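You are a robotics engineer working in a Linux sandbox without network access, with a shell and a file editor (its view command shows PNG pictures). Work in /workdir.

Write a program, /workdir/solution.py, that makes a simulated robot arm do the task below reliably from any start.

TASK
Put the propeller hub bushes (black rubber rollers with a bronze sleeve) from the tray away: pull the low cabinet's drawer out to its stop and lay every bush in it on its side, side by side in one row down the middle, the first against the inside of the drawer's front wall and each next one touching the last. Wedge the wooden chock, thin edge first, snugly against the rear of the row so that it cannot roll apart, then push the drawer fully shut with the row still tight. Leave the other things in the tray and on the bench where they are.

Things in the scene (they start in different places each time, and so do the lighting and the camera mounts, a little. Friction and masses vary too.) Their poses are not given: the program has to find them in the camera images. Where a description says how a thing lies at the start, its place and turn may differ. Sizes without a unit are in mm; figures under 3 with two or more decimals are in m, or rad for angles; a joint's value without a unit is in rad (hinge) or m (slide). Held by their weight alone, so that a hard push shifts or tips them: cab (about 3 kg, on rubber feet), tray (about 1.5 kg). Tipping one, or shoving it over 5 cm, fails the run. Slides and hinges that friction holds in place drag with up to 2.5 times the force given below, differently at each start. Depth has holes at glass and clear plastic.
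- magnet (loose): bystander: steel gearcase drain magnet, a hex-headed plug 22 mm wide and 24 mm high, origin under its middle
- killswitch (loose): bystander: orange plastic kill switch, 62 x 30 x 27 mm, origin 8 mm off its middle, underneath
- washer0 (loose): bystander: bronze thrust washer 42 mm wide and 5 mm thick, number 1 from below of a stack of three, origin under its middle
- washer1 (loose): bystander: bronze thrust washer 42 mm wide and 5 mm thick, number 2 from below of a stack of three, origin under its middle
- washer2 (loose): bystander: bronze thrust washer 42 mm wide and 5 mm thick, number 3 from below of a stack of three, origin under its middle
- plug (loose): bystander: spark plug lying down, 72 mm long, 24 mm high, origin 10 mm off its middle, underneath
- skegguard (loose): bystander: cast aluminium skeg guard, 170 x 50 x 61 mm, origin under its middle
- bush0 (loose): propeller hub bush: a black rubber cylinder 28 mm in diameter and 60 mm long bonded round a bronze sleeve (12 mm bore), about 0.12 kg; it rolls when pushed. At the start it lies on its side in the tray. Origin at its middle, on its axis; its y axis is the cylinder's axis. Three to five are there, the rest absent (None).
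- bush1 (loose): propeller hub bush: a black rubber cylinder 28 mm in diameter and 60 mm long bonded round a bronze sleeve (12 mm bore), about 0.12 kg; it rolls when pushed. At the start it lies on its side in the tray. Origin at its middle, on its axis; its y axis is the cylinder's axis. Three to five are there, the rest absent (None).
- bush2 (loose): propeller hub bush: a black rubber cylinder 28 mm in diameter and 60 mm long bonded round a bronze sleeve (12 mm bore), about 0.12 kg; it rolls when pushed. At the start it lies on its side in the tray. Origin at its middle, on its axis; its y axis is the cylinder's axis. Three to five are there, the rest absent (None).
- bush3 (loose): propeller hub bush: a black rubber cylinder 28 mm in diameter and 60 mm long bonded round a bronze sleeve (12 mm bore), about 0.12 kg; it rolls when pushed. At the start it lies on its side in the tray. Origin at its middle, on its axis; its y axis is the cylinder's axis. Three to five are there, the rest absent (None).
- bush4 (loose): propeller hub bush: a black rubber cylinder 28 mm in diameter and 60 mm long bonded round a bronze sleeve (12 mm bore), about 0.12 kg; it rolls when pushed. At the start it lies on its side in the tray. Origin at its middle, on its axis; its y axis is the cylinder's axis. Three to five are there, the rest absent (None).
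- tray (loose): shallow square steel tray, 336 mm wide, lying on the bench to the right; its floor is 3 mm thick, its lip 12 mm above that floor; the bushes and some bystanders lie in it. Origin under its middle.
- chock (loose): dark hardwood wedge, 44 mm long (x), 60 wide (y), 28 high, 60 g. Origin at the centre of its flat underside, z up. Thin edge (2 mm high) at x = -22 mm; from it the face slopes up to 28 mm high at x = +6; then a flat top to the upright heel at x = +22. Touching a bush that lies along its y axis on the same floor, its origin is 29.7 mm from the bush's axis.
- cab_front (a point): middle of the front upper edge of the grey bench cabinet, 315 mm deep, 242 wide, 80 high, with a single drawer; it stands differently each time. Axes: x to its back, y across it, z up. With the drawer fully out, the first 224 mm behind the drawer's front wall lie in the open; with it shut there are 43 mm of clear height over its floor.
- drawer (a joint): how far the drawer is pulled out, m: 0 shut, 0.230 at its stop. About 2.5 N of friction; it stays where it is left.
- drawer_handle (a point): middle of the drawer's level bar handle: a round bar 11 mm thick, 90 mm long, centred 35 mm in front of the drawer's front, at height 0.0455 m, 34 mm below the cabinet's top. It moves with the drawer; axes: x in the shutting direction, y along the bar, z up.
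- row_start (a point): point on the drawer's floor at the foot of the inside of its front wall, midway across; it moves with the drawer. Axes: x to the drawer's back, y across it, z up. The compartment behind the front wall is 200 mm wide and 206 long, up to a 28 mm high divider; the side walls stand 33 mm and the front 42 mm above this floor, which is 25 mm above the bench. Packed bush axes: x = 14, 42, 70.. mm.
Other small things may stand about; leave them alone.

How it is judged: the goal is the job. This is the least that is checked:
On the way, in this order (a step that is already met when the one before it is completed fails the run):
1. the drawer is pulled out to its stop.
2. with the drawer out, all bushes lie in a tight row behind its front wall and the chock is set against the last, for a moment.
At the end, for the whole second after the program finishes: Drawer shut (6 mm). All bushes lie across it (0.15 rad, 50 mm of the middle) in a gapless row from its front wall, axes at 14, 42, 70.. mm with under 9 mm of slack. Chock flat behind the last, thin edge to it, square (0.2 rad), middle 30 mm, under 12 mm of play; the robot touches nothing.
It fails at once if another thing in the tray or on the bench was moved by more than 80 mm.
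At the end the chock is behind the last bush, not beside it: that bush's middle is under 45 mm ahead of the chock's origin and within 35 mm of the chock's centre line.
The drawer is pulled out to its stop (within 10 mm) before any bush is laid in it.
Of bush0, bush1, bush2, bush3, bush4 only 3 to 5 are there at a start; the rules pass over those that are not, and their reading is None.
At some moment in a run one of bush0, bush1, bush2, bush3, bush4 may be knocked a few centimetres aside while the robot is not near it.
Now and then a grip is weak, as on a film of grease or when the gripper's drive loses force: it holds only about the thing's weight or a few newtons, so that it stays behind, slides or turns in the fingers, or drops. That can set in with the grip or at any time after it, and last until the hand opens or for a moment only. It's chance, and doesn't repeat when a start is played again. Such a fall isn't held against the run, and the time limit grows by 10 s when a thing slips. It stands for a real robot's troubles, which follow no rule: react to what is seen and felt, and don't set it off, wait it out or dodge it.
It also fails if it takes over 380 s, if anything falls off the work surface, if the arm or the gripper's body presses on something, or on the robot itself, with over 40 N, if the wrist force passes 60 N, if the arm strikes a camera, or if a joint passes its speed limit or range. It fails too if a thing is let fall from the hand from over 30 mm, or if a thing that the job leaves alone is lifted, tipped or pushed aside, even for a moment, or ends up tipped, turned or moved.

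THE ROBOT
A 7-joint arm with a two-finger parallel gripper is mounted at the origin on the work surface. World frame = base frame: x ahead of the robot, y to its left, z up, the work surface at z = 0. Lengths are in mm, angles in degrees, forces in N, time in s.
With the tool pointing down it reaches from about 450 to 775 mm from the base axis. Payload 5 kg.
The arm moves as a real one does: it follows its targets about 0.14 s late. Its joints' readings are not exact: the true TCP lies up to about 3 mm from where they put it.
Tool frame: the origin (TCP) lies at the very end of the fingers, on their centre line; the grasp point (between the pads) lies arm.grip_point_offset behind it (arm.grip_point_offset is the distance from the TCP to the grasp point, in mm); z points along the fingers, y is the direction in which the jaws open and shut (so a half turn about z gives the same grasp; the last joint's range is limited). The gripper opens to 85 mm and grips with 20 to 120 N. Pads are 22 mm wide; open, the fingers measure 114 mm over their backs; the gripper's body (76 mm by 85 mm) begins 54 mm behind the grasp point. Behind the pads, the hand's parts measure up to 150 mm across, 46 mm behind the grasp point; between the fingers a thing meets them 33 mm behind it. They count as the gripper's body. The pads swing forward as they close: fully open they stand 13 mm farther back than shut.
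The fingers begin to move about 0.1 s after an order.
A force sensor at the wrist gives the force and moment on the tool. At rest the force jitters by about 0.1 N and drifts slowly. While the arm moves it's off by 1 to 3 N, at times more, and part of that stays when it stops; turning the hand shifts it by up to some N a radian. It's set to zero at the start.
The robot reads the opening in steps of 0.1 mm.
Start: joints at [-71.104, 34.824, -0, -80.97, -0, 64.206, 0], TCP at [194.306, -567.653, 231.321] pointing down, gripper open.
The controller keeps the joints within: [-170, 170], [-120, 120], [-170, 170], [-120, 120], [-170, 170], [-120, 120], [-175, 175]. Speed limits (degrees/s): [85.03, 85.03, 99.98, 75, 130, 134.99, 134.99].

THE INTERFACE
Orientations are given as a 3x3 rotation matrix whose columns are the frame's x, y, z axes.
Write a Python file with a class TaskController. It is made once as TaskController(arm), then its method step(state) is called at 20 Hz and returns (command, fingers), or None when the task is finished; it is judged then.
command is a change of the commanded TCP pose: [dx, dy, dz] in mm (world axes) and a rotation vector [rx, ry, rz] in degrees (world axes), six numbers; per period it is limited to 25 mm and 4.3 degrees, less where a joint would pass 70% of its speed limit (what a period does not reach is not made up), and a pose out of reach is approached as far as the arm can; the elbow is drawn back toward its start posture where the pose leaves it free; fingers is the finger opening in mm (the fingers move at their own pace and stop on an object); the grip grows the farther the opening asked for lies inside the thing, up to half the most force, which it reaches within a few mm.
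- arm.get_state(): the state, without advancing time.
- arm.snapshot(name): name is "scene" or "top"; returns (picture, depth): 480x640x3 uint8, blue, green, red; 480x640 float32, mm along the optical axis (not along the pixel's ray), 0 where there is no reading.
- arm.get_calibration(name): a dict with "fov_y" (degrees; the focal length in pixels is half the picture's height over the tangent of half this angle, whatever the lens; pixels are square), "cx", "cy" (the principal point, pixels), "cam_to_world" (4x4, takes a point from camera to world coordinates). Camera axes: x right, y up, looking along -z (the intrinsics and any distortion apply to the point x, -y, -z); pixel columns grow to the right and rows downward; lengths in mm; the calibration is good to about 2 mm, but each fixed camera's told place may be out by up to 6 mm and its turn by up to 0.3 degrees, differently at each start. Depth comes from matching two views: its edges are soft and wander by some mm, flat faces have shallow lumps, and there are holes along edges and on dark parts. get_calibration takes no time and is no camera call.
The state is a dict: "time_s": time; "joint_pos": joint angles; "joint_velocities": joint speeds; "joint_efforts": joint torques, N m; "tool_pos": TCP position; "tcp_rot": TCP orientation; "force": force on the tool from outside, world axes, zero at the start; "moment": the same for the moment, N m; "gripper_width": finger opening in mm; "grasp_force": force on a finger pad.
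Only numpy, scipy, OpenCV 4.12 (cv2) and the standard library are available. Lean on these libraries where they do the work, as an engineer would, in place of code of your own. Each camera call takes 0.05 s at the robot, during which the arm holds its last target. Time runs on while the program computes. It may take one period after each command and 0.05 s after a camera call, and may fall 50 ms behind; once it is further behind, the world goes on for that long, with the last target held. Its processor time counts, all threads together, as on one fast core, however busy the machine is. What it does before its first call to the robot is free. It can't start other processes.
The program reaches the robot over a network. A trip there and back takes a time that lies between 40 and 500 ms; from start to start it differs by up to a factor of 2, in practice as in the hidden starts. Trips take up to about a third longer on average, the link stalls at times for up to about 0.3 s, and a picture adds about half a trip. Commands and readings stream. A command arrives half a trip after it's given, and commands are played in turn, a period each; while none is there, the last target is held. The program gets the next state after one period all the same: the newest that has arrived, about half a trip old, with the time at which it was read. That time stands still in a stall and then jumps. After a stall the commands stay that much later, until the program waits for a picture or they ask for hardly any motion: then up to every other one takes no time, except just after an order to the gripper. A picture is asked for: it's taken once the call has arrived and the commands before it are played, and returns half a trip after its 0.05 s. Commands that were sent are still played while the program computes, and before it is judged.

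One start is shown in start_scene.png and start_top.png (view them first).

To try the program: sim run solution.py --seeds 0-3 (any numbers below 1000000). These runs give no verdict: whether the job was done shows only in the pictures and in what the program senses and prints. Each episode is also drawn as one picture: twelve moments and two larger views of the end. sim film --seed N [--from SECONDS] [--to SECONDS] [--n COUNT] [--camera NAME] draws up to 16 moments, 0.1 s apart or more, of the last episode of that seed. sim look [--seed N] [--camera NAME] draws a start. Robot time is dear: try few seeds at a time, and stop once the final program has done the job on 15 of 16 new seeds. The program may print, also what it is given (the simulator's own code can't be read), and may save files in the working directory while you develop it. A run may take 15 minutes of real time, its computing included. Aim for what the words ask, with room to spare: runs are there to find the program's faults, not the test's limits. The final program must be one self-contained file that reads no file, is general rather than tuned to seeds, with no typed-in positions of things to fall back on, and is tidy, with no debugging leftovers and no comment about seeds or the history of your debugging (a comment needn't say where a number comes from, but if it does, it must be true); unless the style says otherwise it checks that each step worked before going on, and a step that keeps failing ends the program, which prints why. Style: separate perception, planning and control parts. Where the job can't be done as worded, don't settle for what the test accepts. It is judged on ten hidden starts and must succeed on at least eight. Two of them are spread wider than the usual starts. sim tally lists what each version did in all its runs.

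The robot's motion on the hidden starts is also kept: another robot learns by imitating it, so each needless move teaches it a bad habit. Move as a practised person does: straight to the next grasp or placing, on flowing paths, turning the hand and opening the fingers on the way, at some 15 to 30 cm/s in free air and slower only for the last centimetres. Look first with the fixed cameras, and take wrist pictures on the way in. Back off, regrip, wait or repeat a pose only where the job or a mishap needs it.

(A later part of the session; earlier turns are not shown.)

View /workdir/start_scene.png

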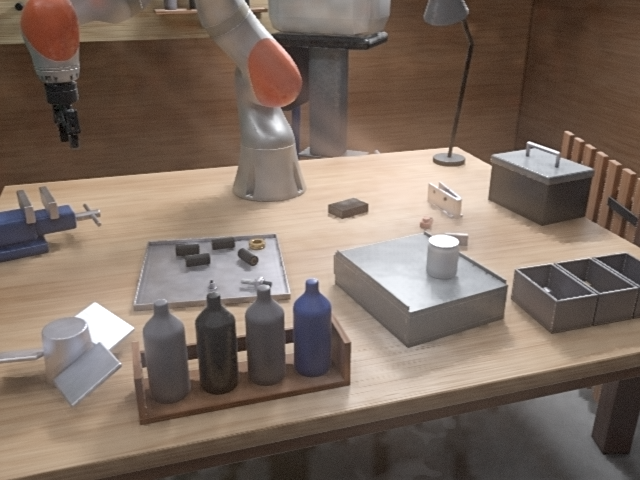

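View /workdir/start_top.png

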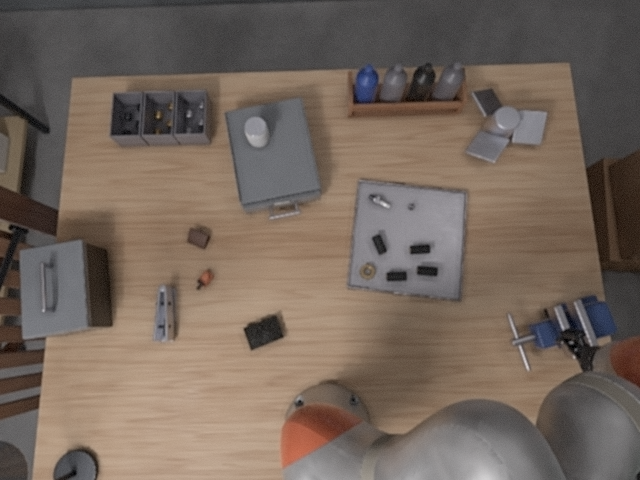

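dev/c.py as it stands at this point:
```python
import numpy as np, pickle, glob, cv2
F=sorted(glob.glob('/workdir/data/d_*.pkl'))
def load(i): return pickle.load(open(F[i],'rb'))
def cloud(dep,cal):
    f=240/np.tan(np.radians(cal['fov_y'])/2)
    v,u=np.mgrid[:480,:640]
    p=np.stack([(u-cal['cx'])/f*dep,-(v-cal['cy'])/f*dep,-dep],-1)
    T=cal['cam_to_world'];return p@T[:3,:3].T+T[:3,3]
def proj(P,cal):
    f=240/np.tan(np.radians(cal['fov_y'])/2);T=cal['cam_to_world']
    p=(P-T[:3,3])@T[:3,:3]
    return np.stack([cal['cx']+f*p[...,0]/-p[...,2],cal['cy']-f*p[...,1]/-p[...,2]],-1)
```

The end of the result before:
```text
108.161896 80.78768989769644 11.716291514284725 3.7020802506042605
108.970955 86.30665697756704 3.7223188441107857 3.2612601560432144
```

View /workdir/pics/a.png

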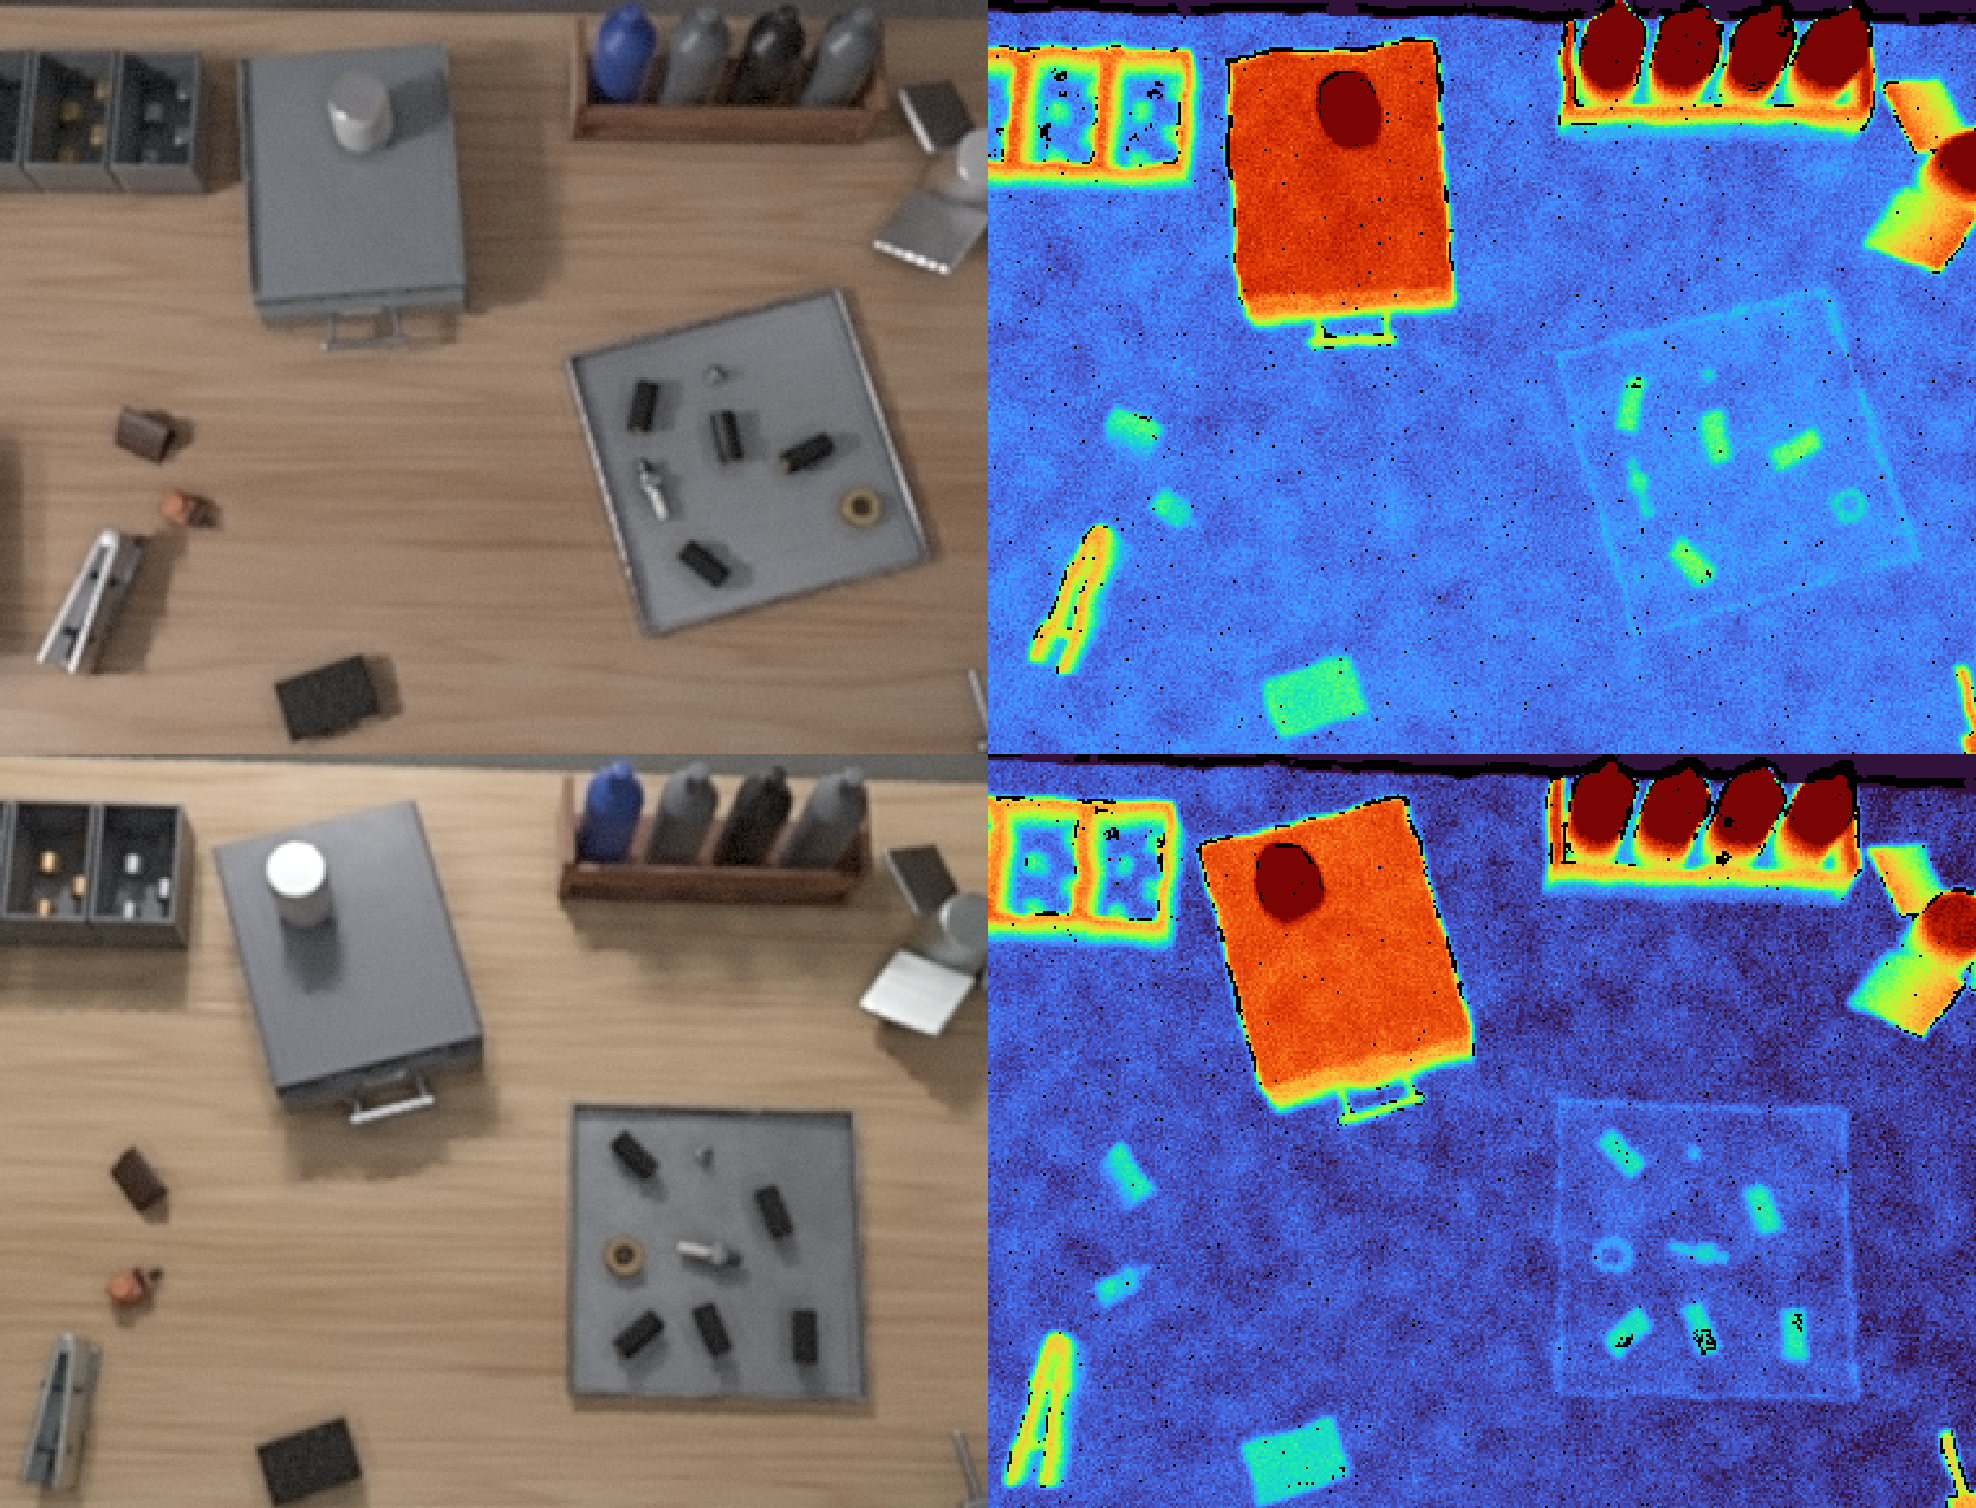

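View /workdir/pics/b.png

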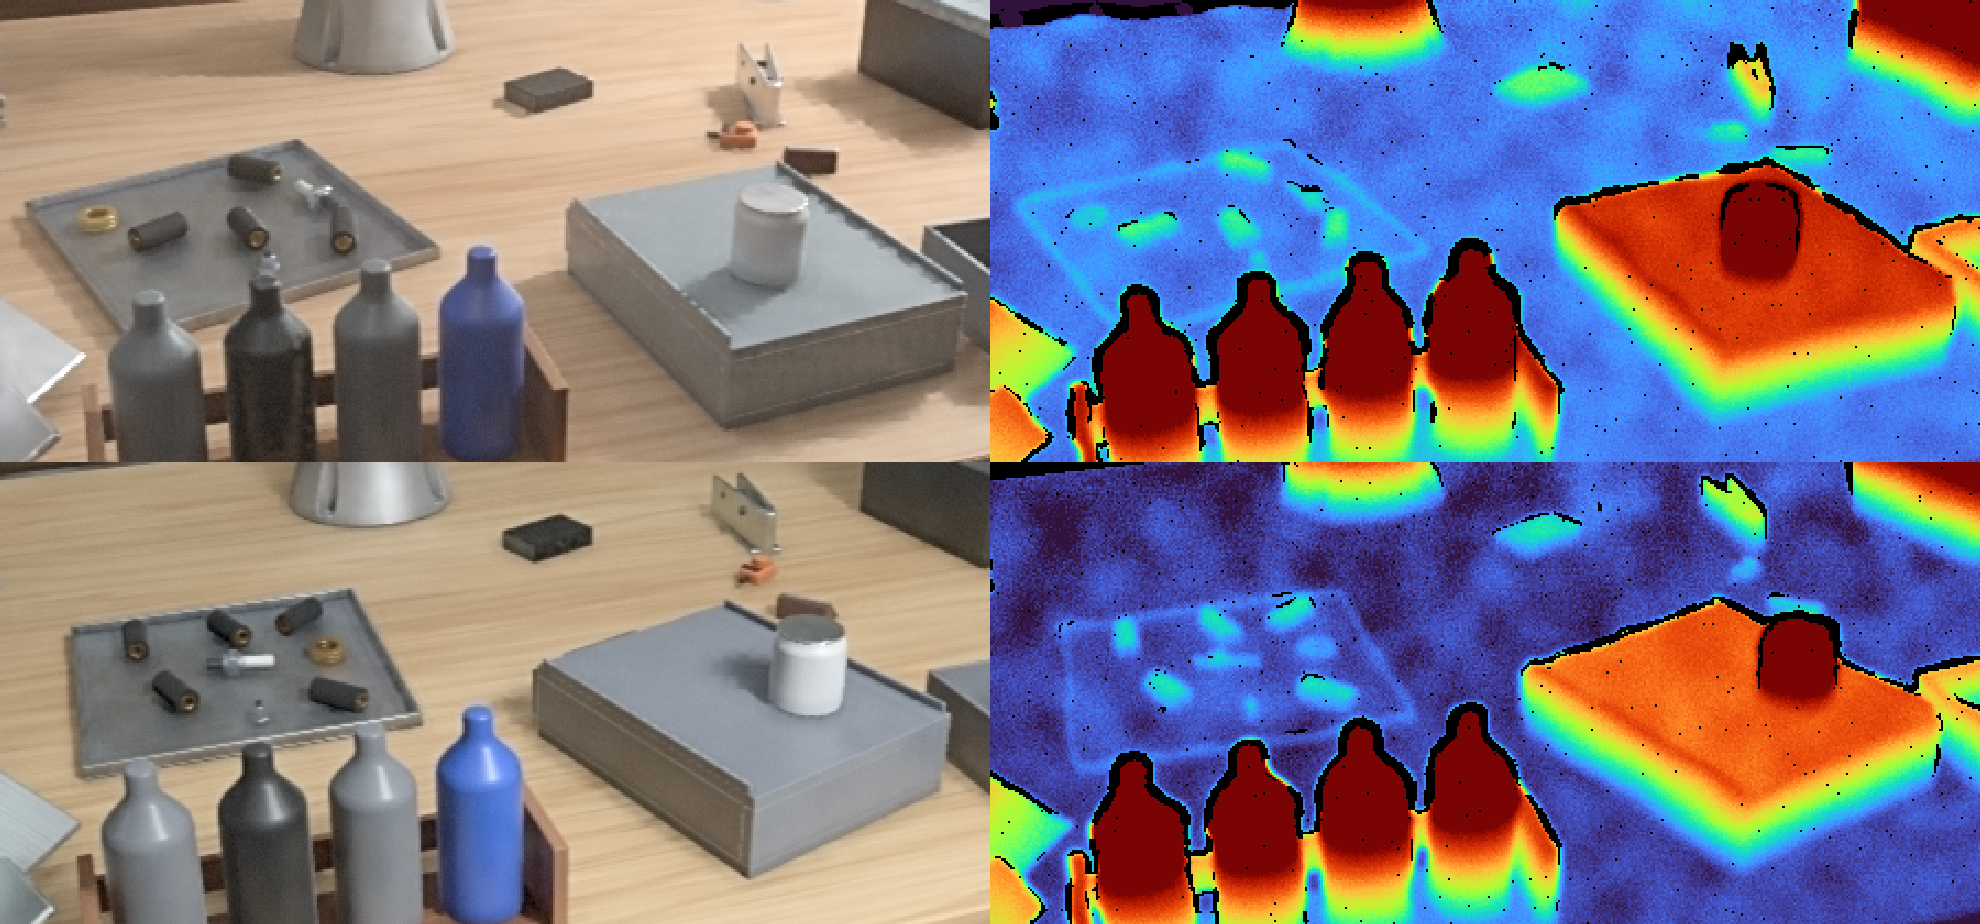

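```bash
cd /workdir/dev; cat > p.py <<'E'
from c import *
def plane(P,dep):
    m=(dep>0)&(abs(P[...,2])<15)&(P[...,0]>150)&(P[...,0]<1100)&(abs(P[...,1])<650)
    Q=P[m];A=np.c_[Q[:,0]-550,Q[:,1],np.ones(len(Q))];k=np.ones(len(Q),bool)
    for _ in range(6):
        c=np.linalg.lstsq(A[k],Q[k,2],rcond=None)[0];r=Q[:,2]-A@c;k=abs(r)<2*r[k].std()+.5
    return c,r[k].std()
if __name__=='__main__':
  for i in range(12):
    d=load(i);o=''
    for n in('top','scene'):
        dep=d[n][0][1];c,s=plane(cloud(dep,d[n+'_cal']),dep)
        a,b=d[n][0][1],d[n][1][1];m=(a>0)&(b>0)&(abs(cloud(dep,d[n+'_cal'])[...,2])<10)
        o+=' %s tilt %.2f %.2f z %.1f sd %.1f dsd %.1f lowf %.2f|'%(n,*np.degrees(c[:2]),c[2],s,1.48*np.median(abs(a-b)[m]),np.std(cv2.blur(np.where(m,np.clip(a-b,-10,10),0),(9,9))[m]))
    print(i,o,d['top_cal']['cam_to_world'][:3,3].round())
E
python3 p.py; cd ..; sim look --seed 1 --camera x; sim look --seed 1;  cd dev; python3 -c "
from c import *
ims=[]
for i in range(12):
  d=load(i);im=np.mean([a[0] for a in d['top']],0).astype('u1')
  u,v=proj(np.array([700,130,60.]),d['top_cal']).astype(int)
  ims.append(cv2.resize(im[v-35:v+35,u-55:u+55],None,fx=5.5,fy=5.5,interpolation=cv2.INTER_CUBIC))
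cv2.imwrite('../pics/a.png',np.vstack([np.hstack(ims[i:i+3]) for i in range(0,12,3)]))
"
```

View /workdir/pics/a.png

```text
0  top tilt -0.11 -0.05 z 6.4 sd 2.6 dsd 3.6 lowf 0.92| scene tilt -0.07 0.19 z 6.9 sd 2.3 dsd 5.1 lowf 2.65| [ 288.   -4. 1274.]
1  top tilt 0.00 0.23 z -0.9 sd 2.7 dsd 3.8 lowf 1.05| scene tilt 0.09 0.08 z -3.0 sd 2.2 dsd 5.4 lowf 2.88| [ 287.   17. 1256.]
2  top tilt 0.03 -0.01 z -1.9 sd 2.7 dsd 3.9 lowf 1.07| scene tilt -0.16 -0.13 z 2.8 sd 2.6 dsd 5.5 lowf 3.14| [ 291.   -4. 1287.]
3  top tilt 0.06 0.04 z 4.8 sd 2.6 dsd 3.6 lowf 0.98| scene tilt -0.13 0.20 z 3.4 sd 2.2 dsd 5.2 lowf 2.77| [ 285.  -12. 1257.]
4  top tilt -0.05 0.04 z 0.3 sd 2.7 dsd 3.8 lowf 1.01| scene tilt -0.23 -0.06 z 9.9 sd 2.2 dsd 4.6 lowf 2.09| [ 304.  -12. 1280.]
5  top tilt -0.09 -0.29 z 0.6 sd 2.7 dsd 3.9 lowf 1.03| scene tilt -0.06 -0.11 z -0.3 sd 2.3 dsd 5.5 lowf 3.07| [ 314.  -15. 1290.]
6  top tilt 0.19 -0.10 z -0.7 sd 2.7 dsd 3.8 lowf 1.03| scene tilt -0.24 0.02 z 4.3 sd 2.3 dsd 5.1 lowf 2.77| [ 272.   -4. 1264.]
7  top tilt -0.03 -0.10 z 4.4 sd 2.7 dsd 3.8 lowf 1.02| scene tilt 0.08 -0.30 z -4.3 sd 2.4 dsd 5.3 lowf 2.80| [ 287.   10. 1290.]
8  top tilt 0.03 -0.09 z 2.6 sd 2.7 dsd 3.8 lowf 1.05| scene tilt -0.04 0.19 z 2.4 sd 2.3 dsd 5.5 lowf 2.89| [ 302.   -9. 1273.]
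9  top tilt 0.14 -0.20 z 2.9 sd 2.6 dsd 3.7 lowf 1.04| scene tilt 0.04 0.02 z 0.9 sd 2.4 dsd 5.5 lowf 2.85| [2.830e+02 1.000e+00 1.254e+03]
10  top tilt -0.19 0.22 z -3.7 sd 2.7 dsd 3.8 lowf 1.06| scene tilt 0.03 0.11 z 0.8 sd 2.2 dsd 5.3 lowf 2.94| [ 283.  -11. 1277.]
11  top tilt -0.18 -0.05 z 1.0 sd 2.7 dsd 3.9 lowf 1.07| scene tilt -0.19 -0.12 z 0.7 sd 2.3 dsd 5.3 lowf 2.88| [ 298.   -3. 1290.]
picture: /workdir/pics/look_2.png
refused: cameras: scene, top
```

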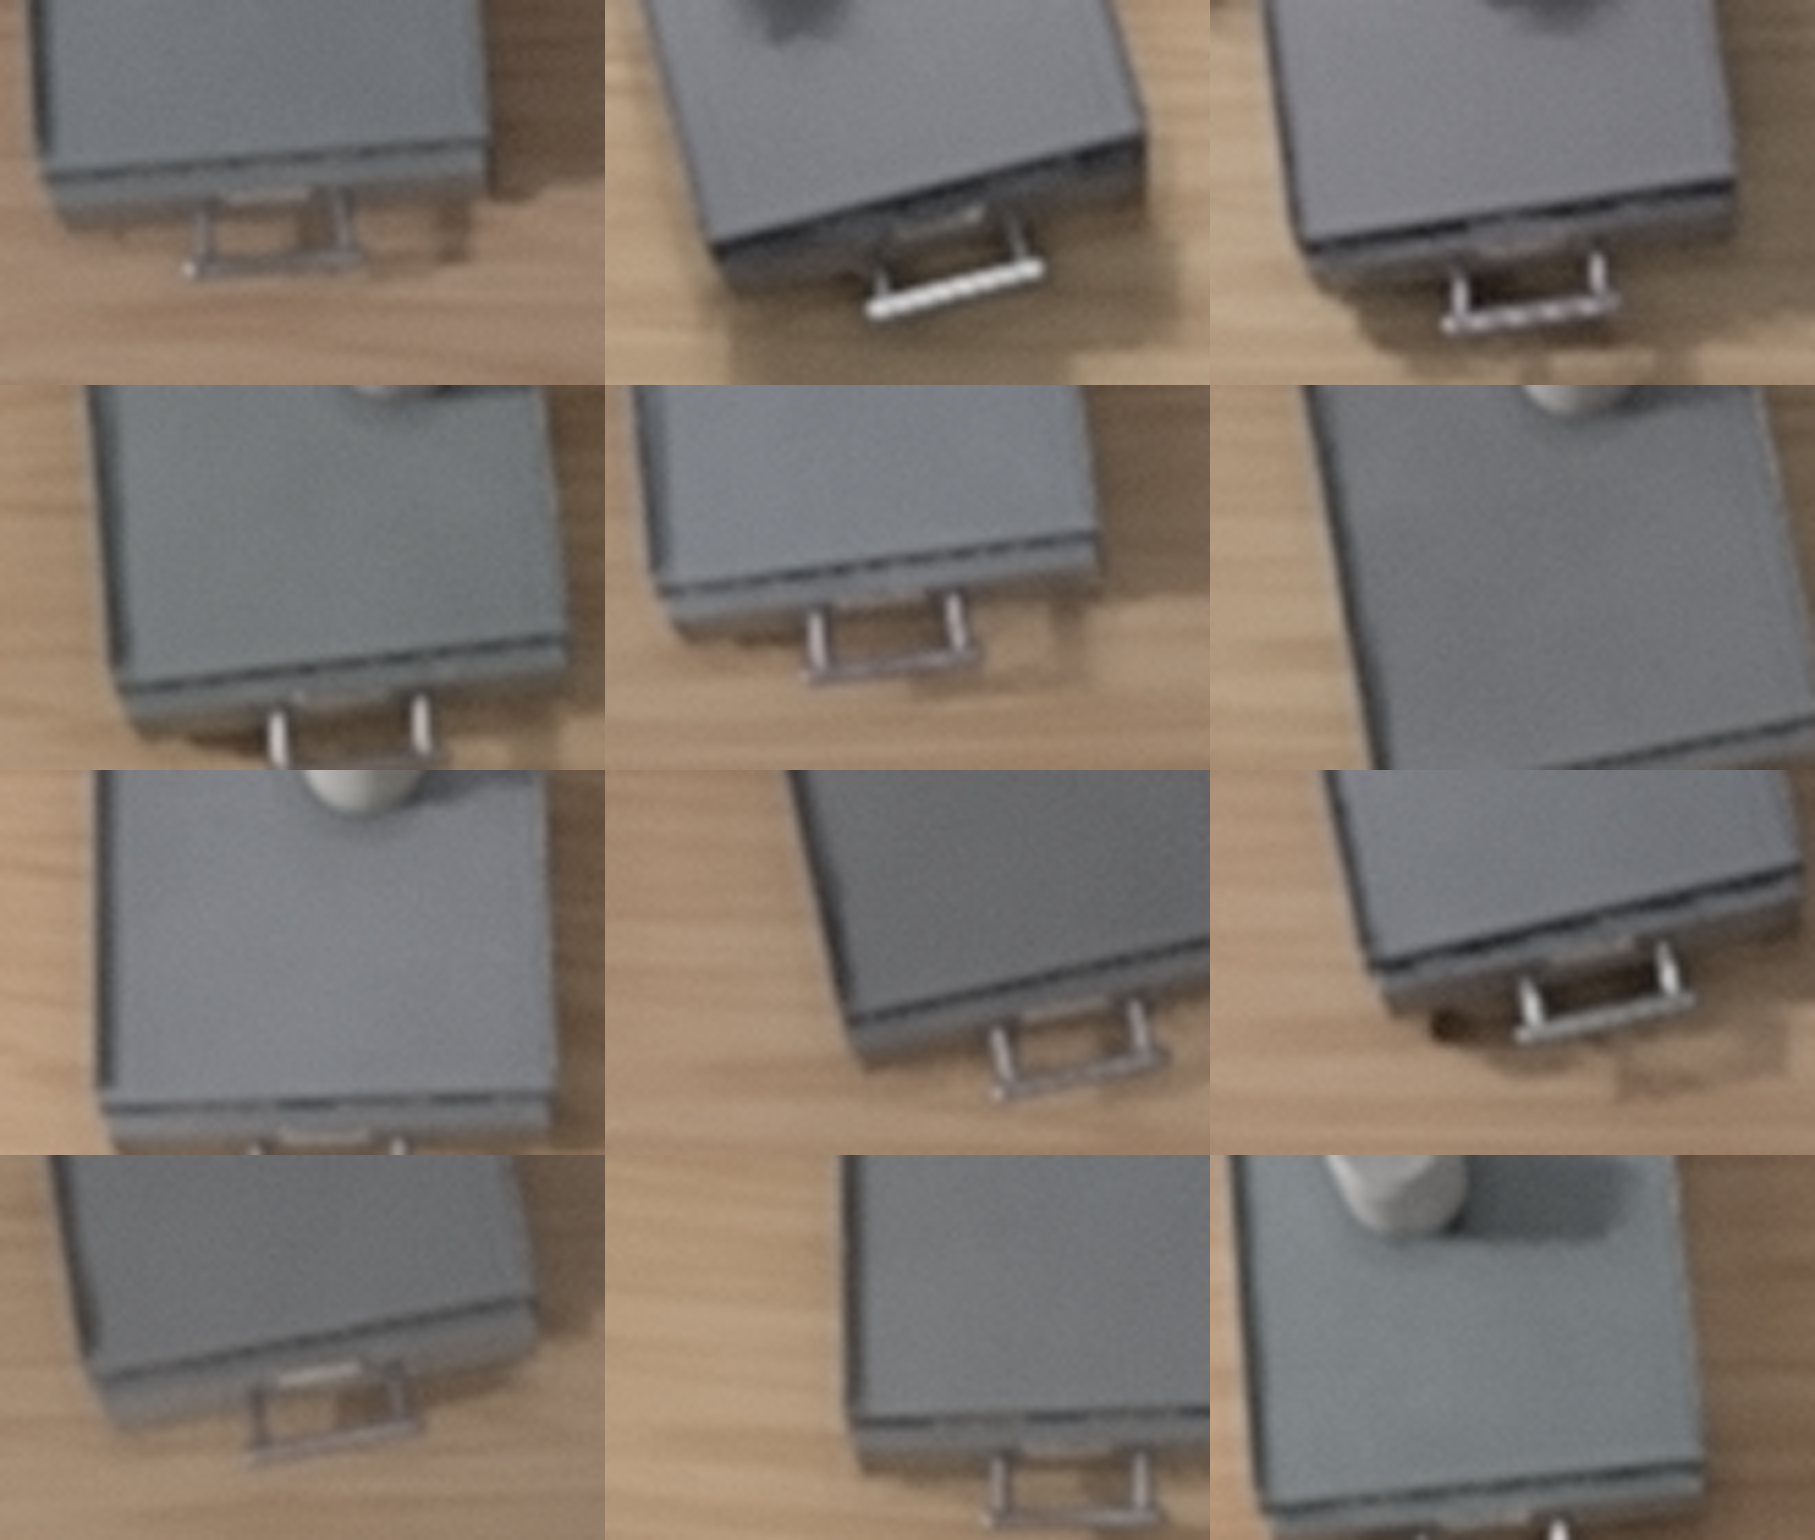

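```bash
cd /workdir/dev; python3 -c "
from c import *
def sheet(name,pt,hw,hh,k,cam='top',cols=4):
  ims=[]
  for i in range(12):
    d=load(i);im=d[cam][0][0]
    u,v=proj(np.array(pt),d[cam+'_cal']).astype(int)
    ims.append(cv2.resize(im[v-hh:v+hh,u-hw:u+hw],None,fx=k,fy=k,interpolation=cv2.INTER_CUBIC))
  cv2.imwrite('../pics/%s.png'%name,np.vstack([np.hstack(ims[i:i+cols]) for i in range(0,12,cols)]))
sheet('a',[40,0,0.],55,35,4.3)
sheet('b',[540,400,0.],40,55,5.5)
"
```

View /workdir/pics/a.png

View /workdir/pics/b.png

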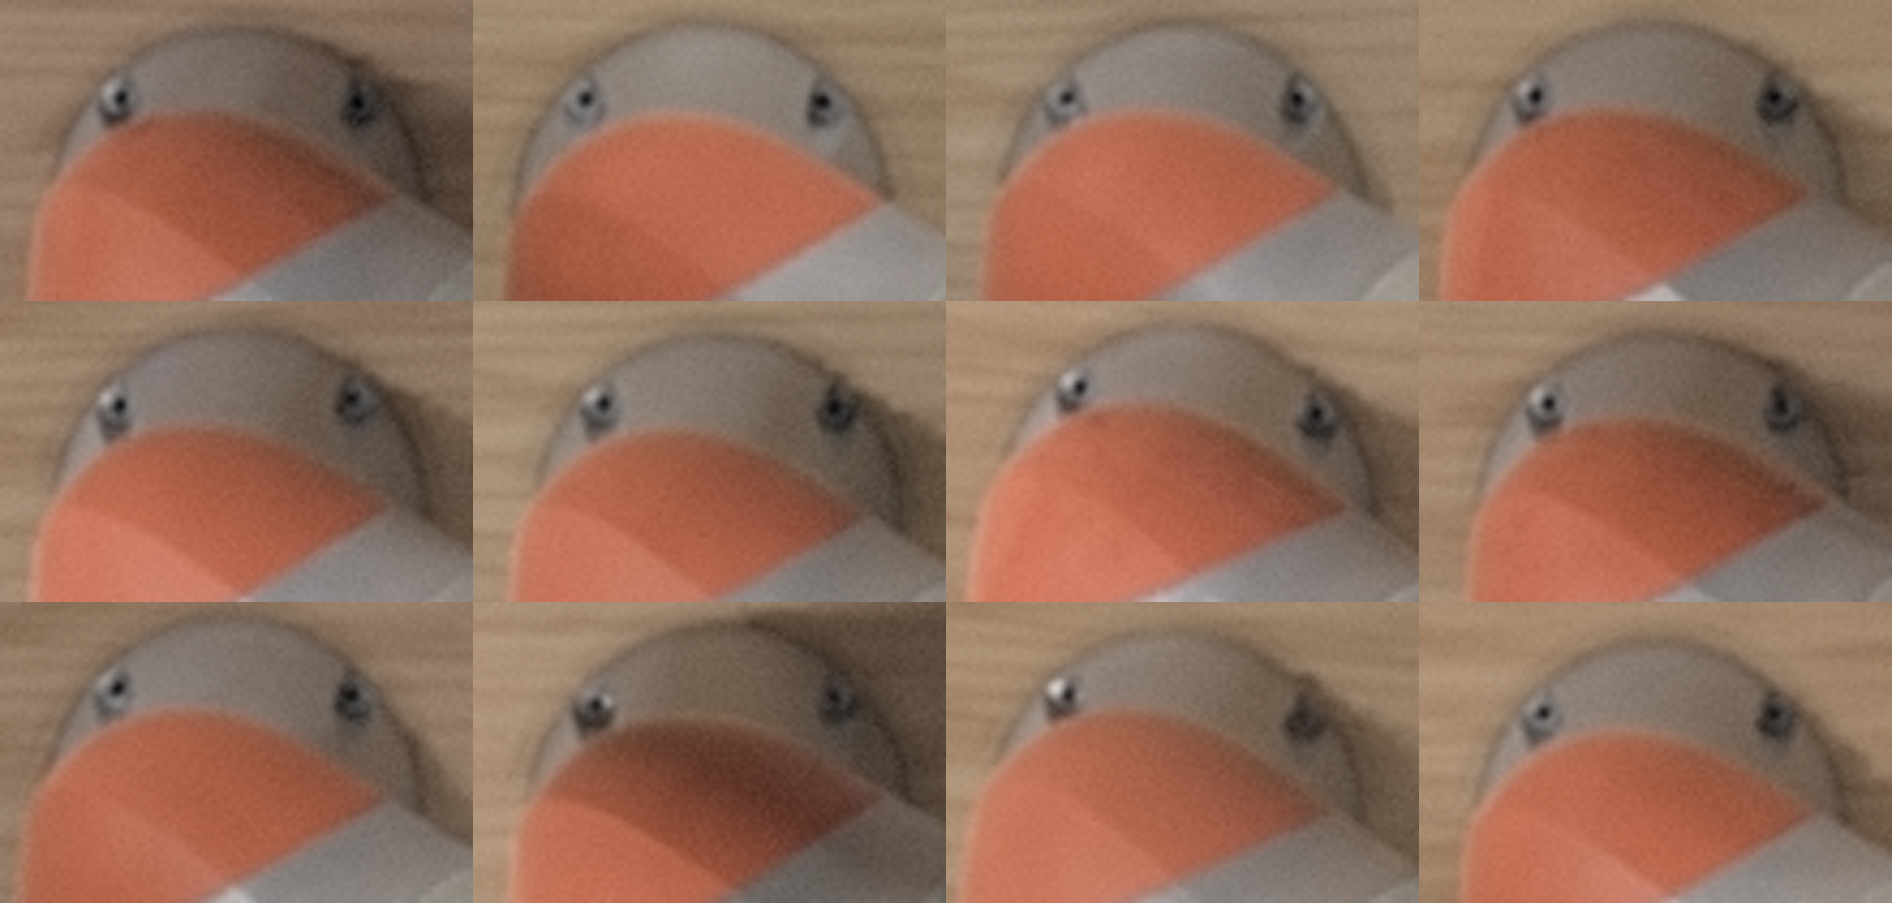

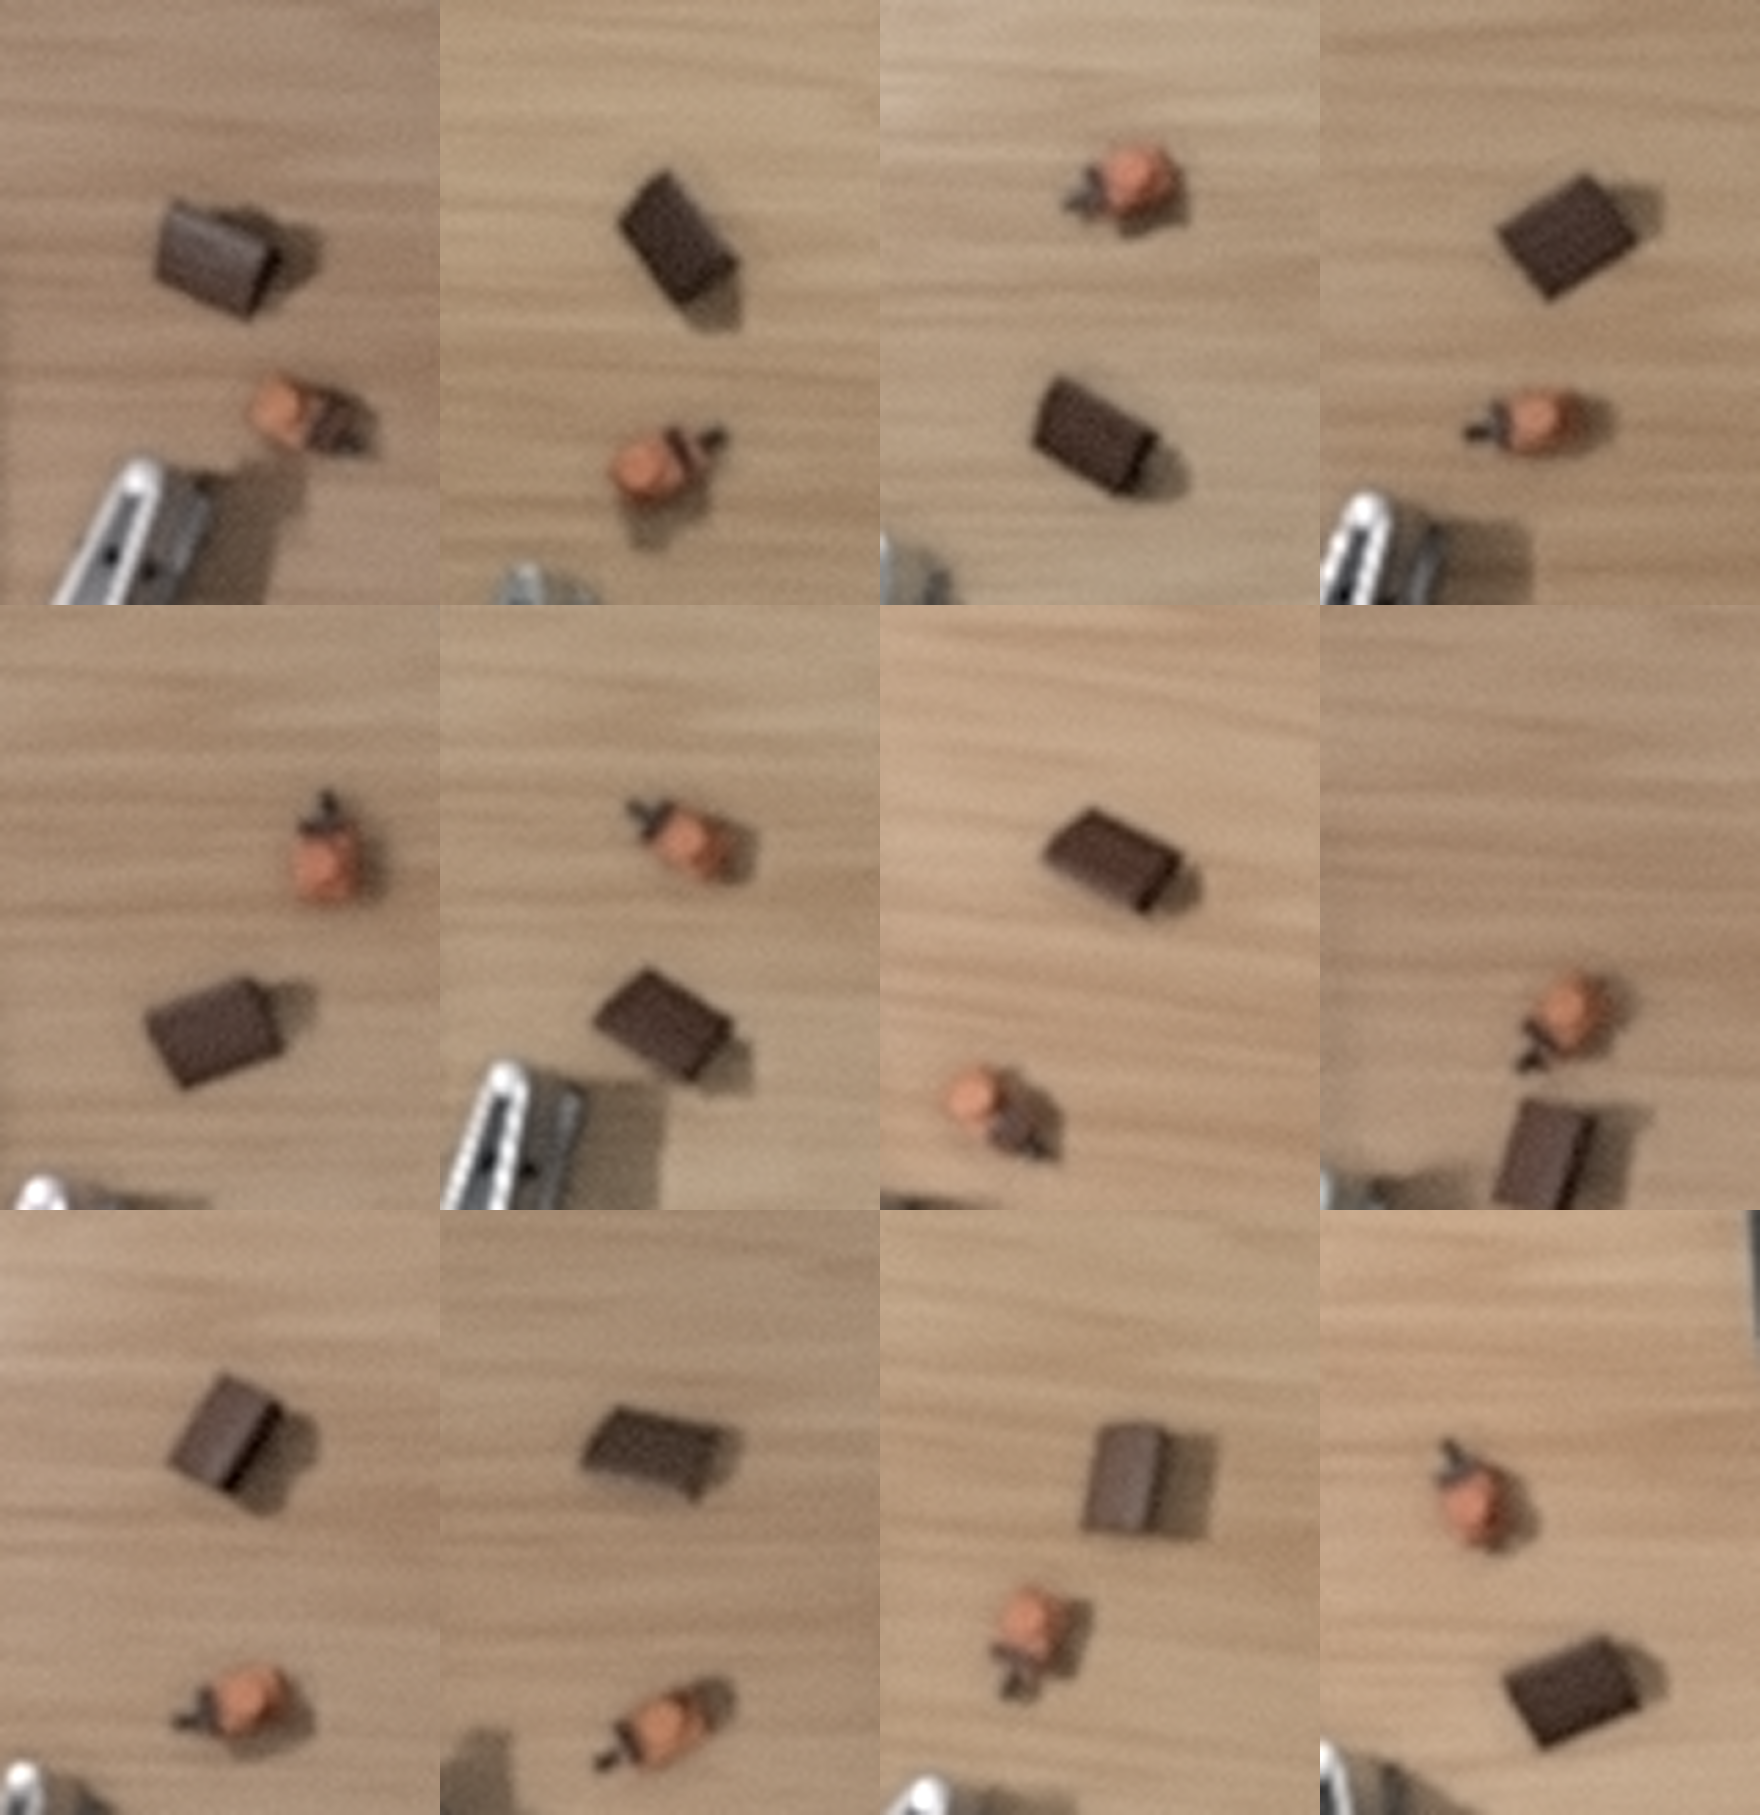

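```bash
cd /workdir/dev; cat > cal.py <<'E'
from c import *
from p import plane
from scipy.spatial.transform import Rotation as Rot
from scipy import ndimage as ni
def levelled(d,n='top'):
    cal=dict(d[n+'_cal']);dep=d[n][0][1]
    c,_=plane(cloud(dep,cal),dep)
    T=cal['cam_to_world'].copy();o=T[:3,3].copy()
    R=Rot.from_rotvec([-c[1],c[0],0]).as_matrix()
    T[:3,:3]=R@T[:3,:3]
    p=R@(np.array([550,0,c[2]])-o)+o
    T[2,3]-=p[2];cal['cam_to_world']=T;return cal
def samp(im,P,cal):
    uv=proj(P,cal).astype('f4');return cv2.remap(im,uv[...,0],uv[...,1],cv2.INTER_CUBIC)
if __name__=='__main__':
  ims=[];im2=[]
  for i in range(12):
    d=load(i);cal=levelled(d);im=d['top'][0][0].astype('f4')
    a=np.radians(np.arange(-85,86,1.));r=np.arange(90,140,.5)
    P=np.stack([r[:,None]*np.cos(a),r[:,None]*np.sin(a),0*r[:,None]*a],-1)
    S=samp(im,P,cal);ims.append(S)
    sat=(S[...,2]-S[...,0])/S.sum(-1)
    out=''
    for f in (sat,np.log(S[...,2])):
      g=ni.gaussian_filter(f,(3,2),order=(1,0))
      best=max((ni.map_coordinates(g,[(R+dx*np.cos(a)+dy*np.sin(a)-90)*2,np.arange(len(a))],order=1).mean(),R,dx,dy) for R in np.arange(108,124,.5) for dx in np.arange(-8,8,.5) for dy in np.arange(-8,8,.5))
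      out+=' R %.1f d %.1f %.1f |'%best[1:]
    X,Y=np.meshgrid(np.arange(200,380,1.),np.arange(100,300,1.),indexing='ij')
    B=samp(im,np.stack([X,Y,0*X+20],-1),cal).mean(-1);m=B<(np.percentile(B,5)+20)
    m=ni.binary_opening(m,iterations=4)
    print(i,out,'block %.1f %.1f'%(X[m].mean(),Y[m].mean()),m.sum())
  cv2.imwrite('../pics/a.png',cv2.resize(np.vstack([np.hstack(ims[i:i+4]) for i in range(0,12,4)]),None,fx=2.5,fy=2.5))
E
python3 cal.py
```

```text
0  R 123.0 d -1.5 3.5 | R 115.5 d 7.5 -8.0 | block 269.9 175.5 7013
1  R 119.0 d -1.5 2.0 | R 123.5 d -0.5 2.0 | block 262.9 179.5 6431
2  R 117.0 d 3.0 3.5 | R 123.5 d 2.0 3.0 | block 266.7 177.1 6632
3  R 122.5 d -3.5 2.0 | R 123.5 d 3.0 0.5 | block 266.6 174.1 7162
4  R 122.5 d -4.5 3.0 | R 115.0 d 4.5 -8.0 | block 266.0 177.0 6577
5  R 123.0 d -4.5 3.0 | R 114.5 d 7.5 -8.0 | block 283.7 195.0 33261
6  R 121.5 d -8.0 0.5 | R 123.5 d -3.0 -1.0 | block 261.0 174.4 6817
7  R 122.0 d -4.5 0.0 | R 123.5 d 1.5 -1.0 | block 266.4 175.1 6396
8  R 120.5 d 3.0 7.5 | R 123.5 d 6.5 7.5 | block 268.6 179.6 7582
9  R 121.0 d -6.0 2.0 | R 123.5 d -1.5 1.0 | block 264.6 179.2 6572
10  R 122.5 d -3.5 -0.5 | R 123.5 d 4.0 -2.5 | block 265.8 173.3 7377
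11  R 121.0 d -6.0 3.5 | R 123.5 d -1.5 2.5 | block 278.2 198.1 30679
[ WARN:0@62.627] global loadsave.cpp:1063 imwrite_ Unsupported depth image for selected encoder is fallbacked to CV_8U.
```

View /workdir/pics/a.png

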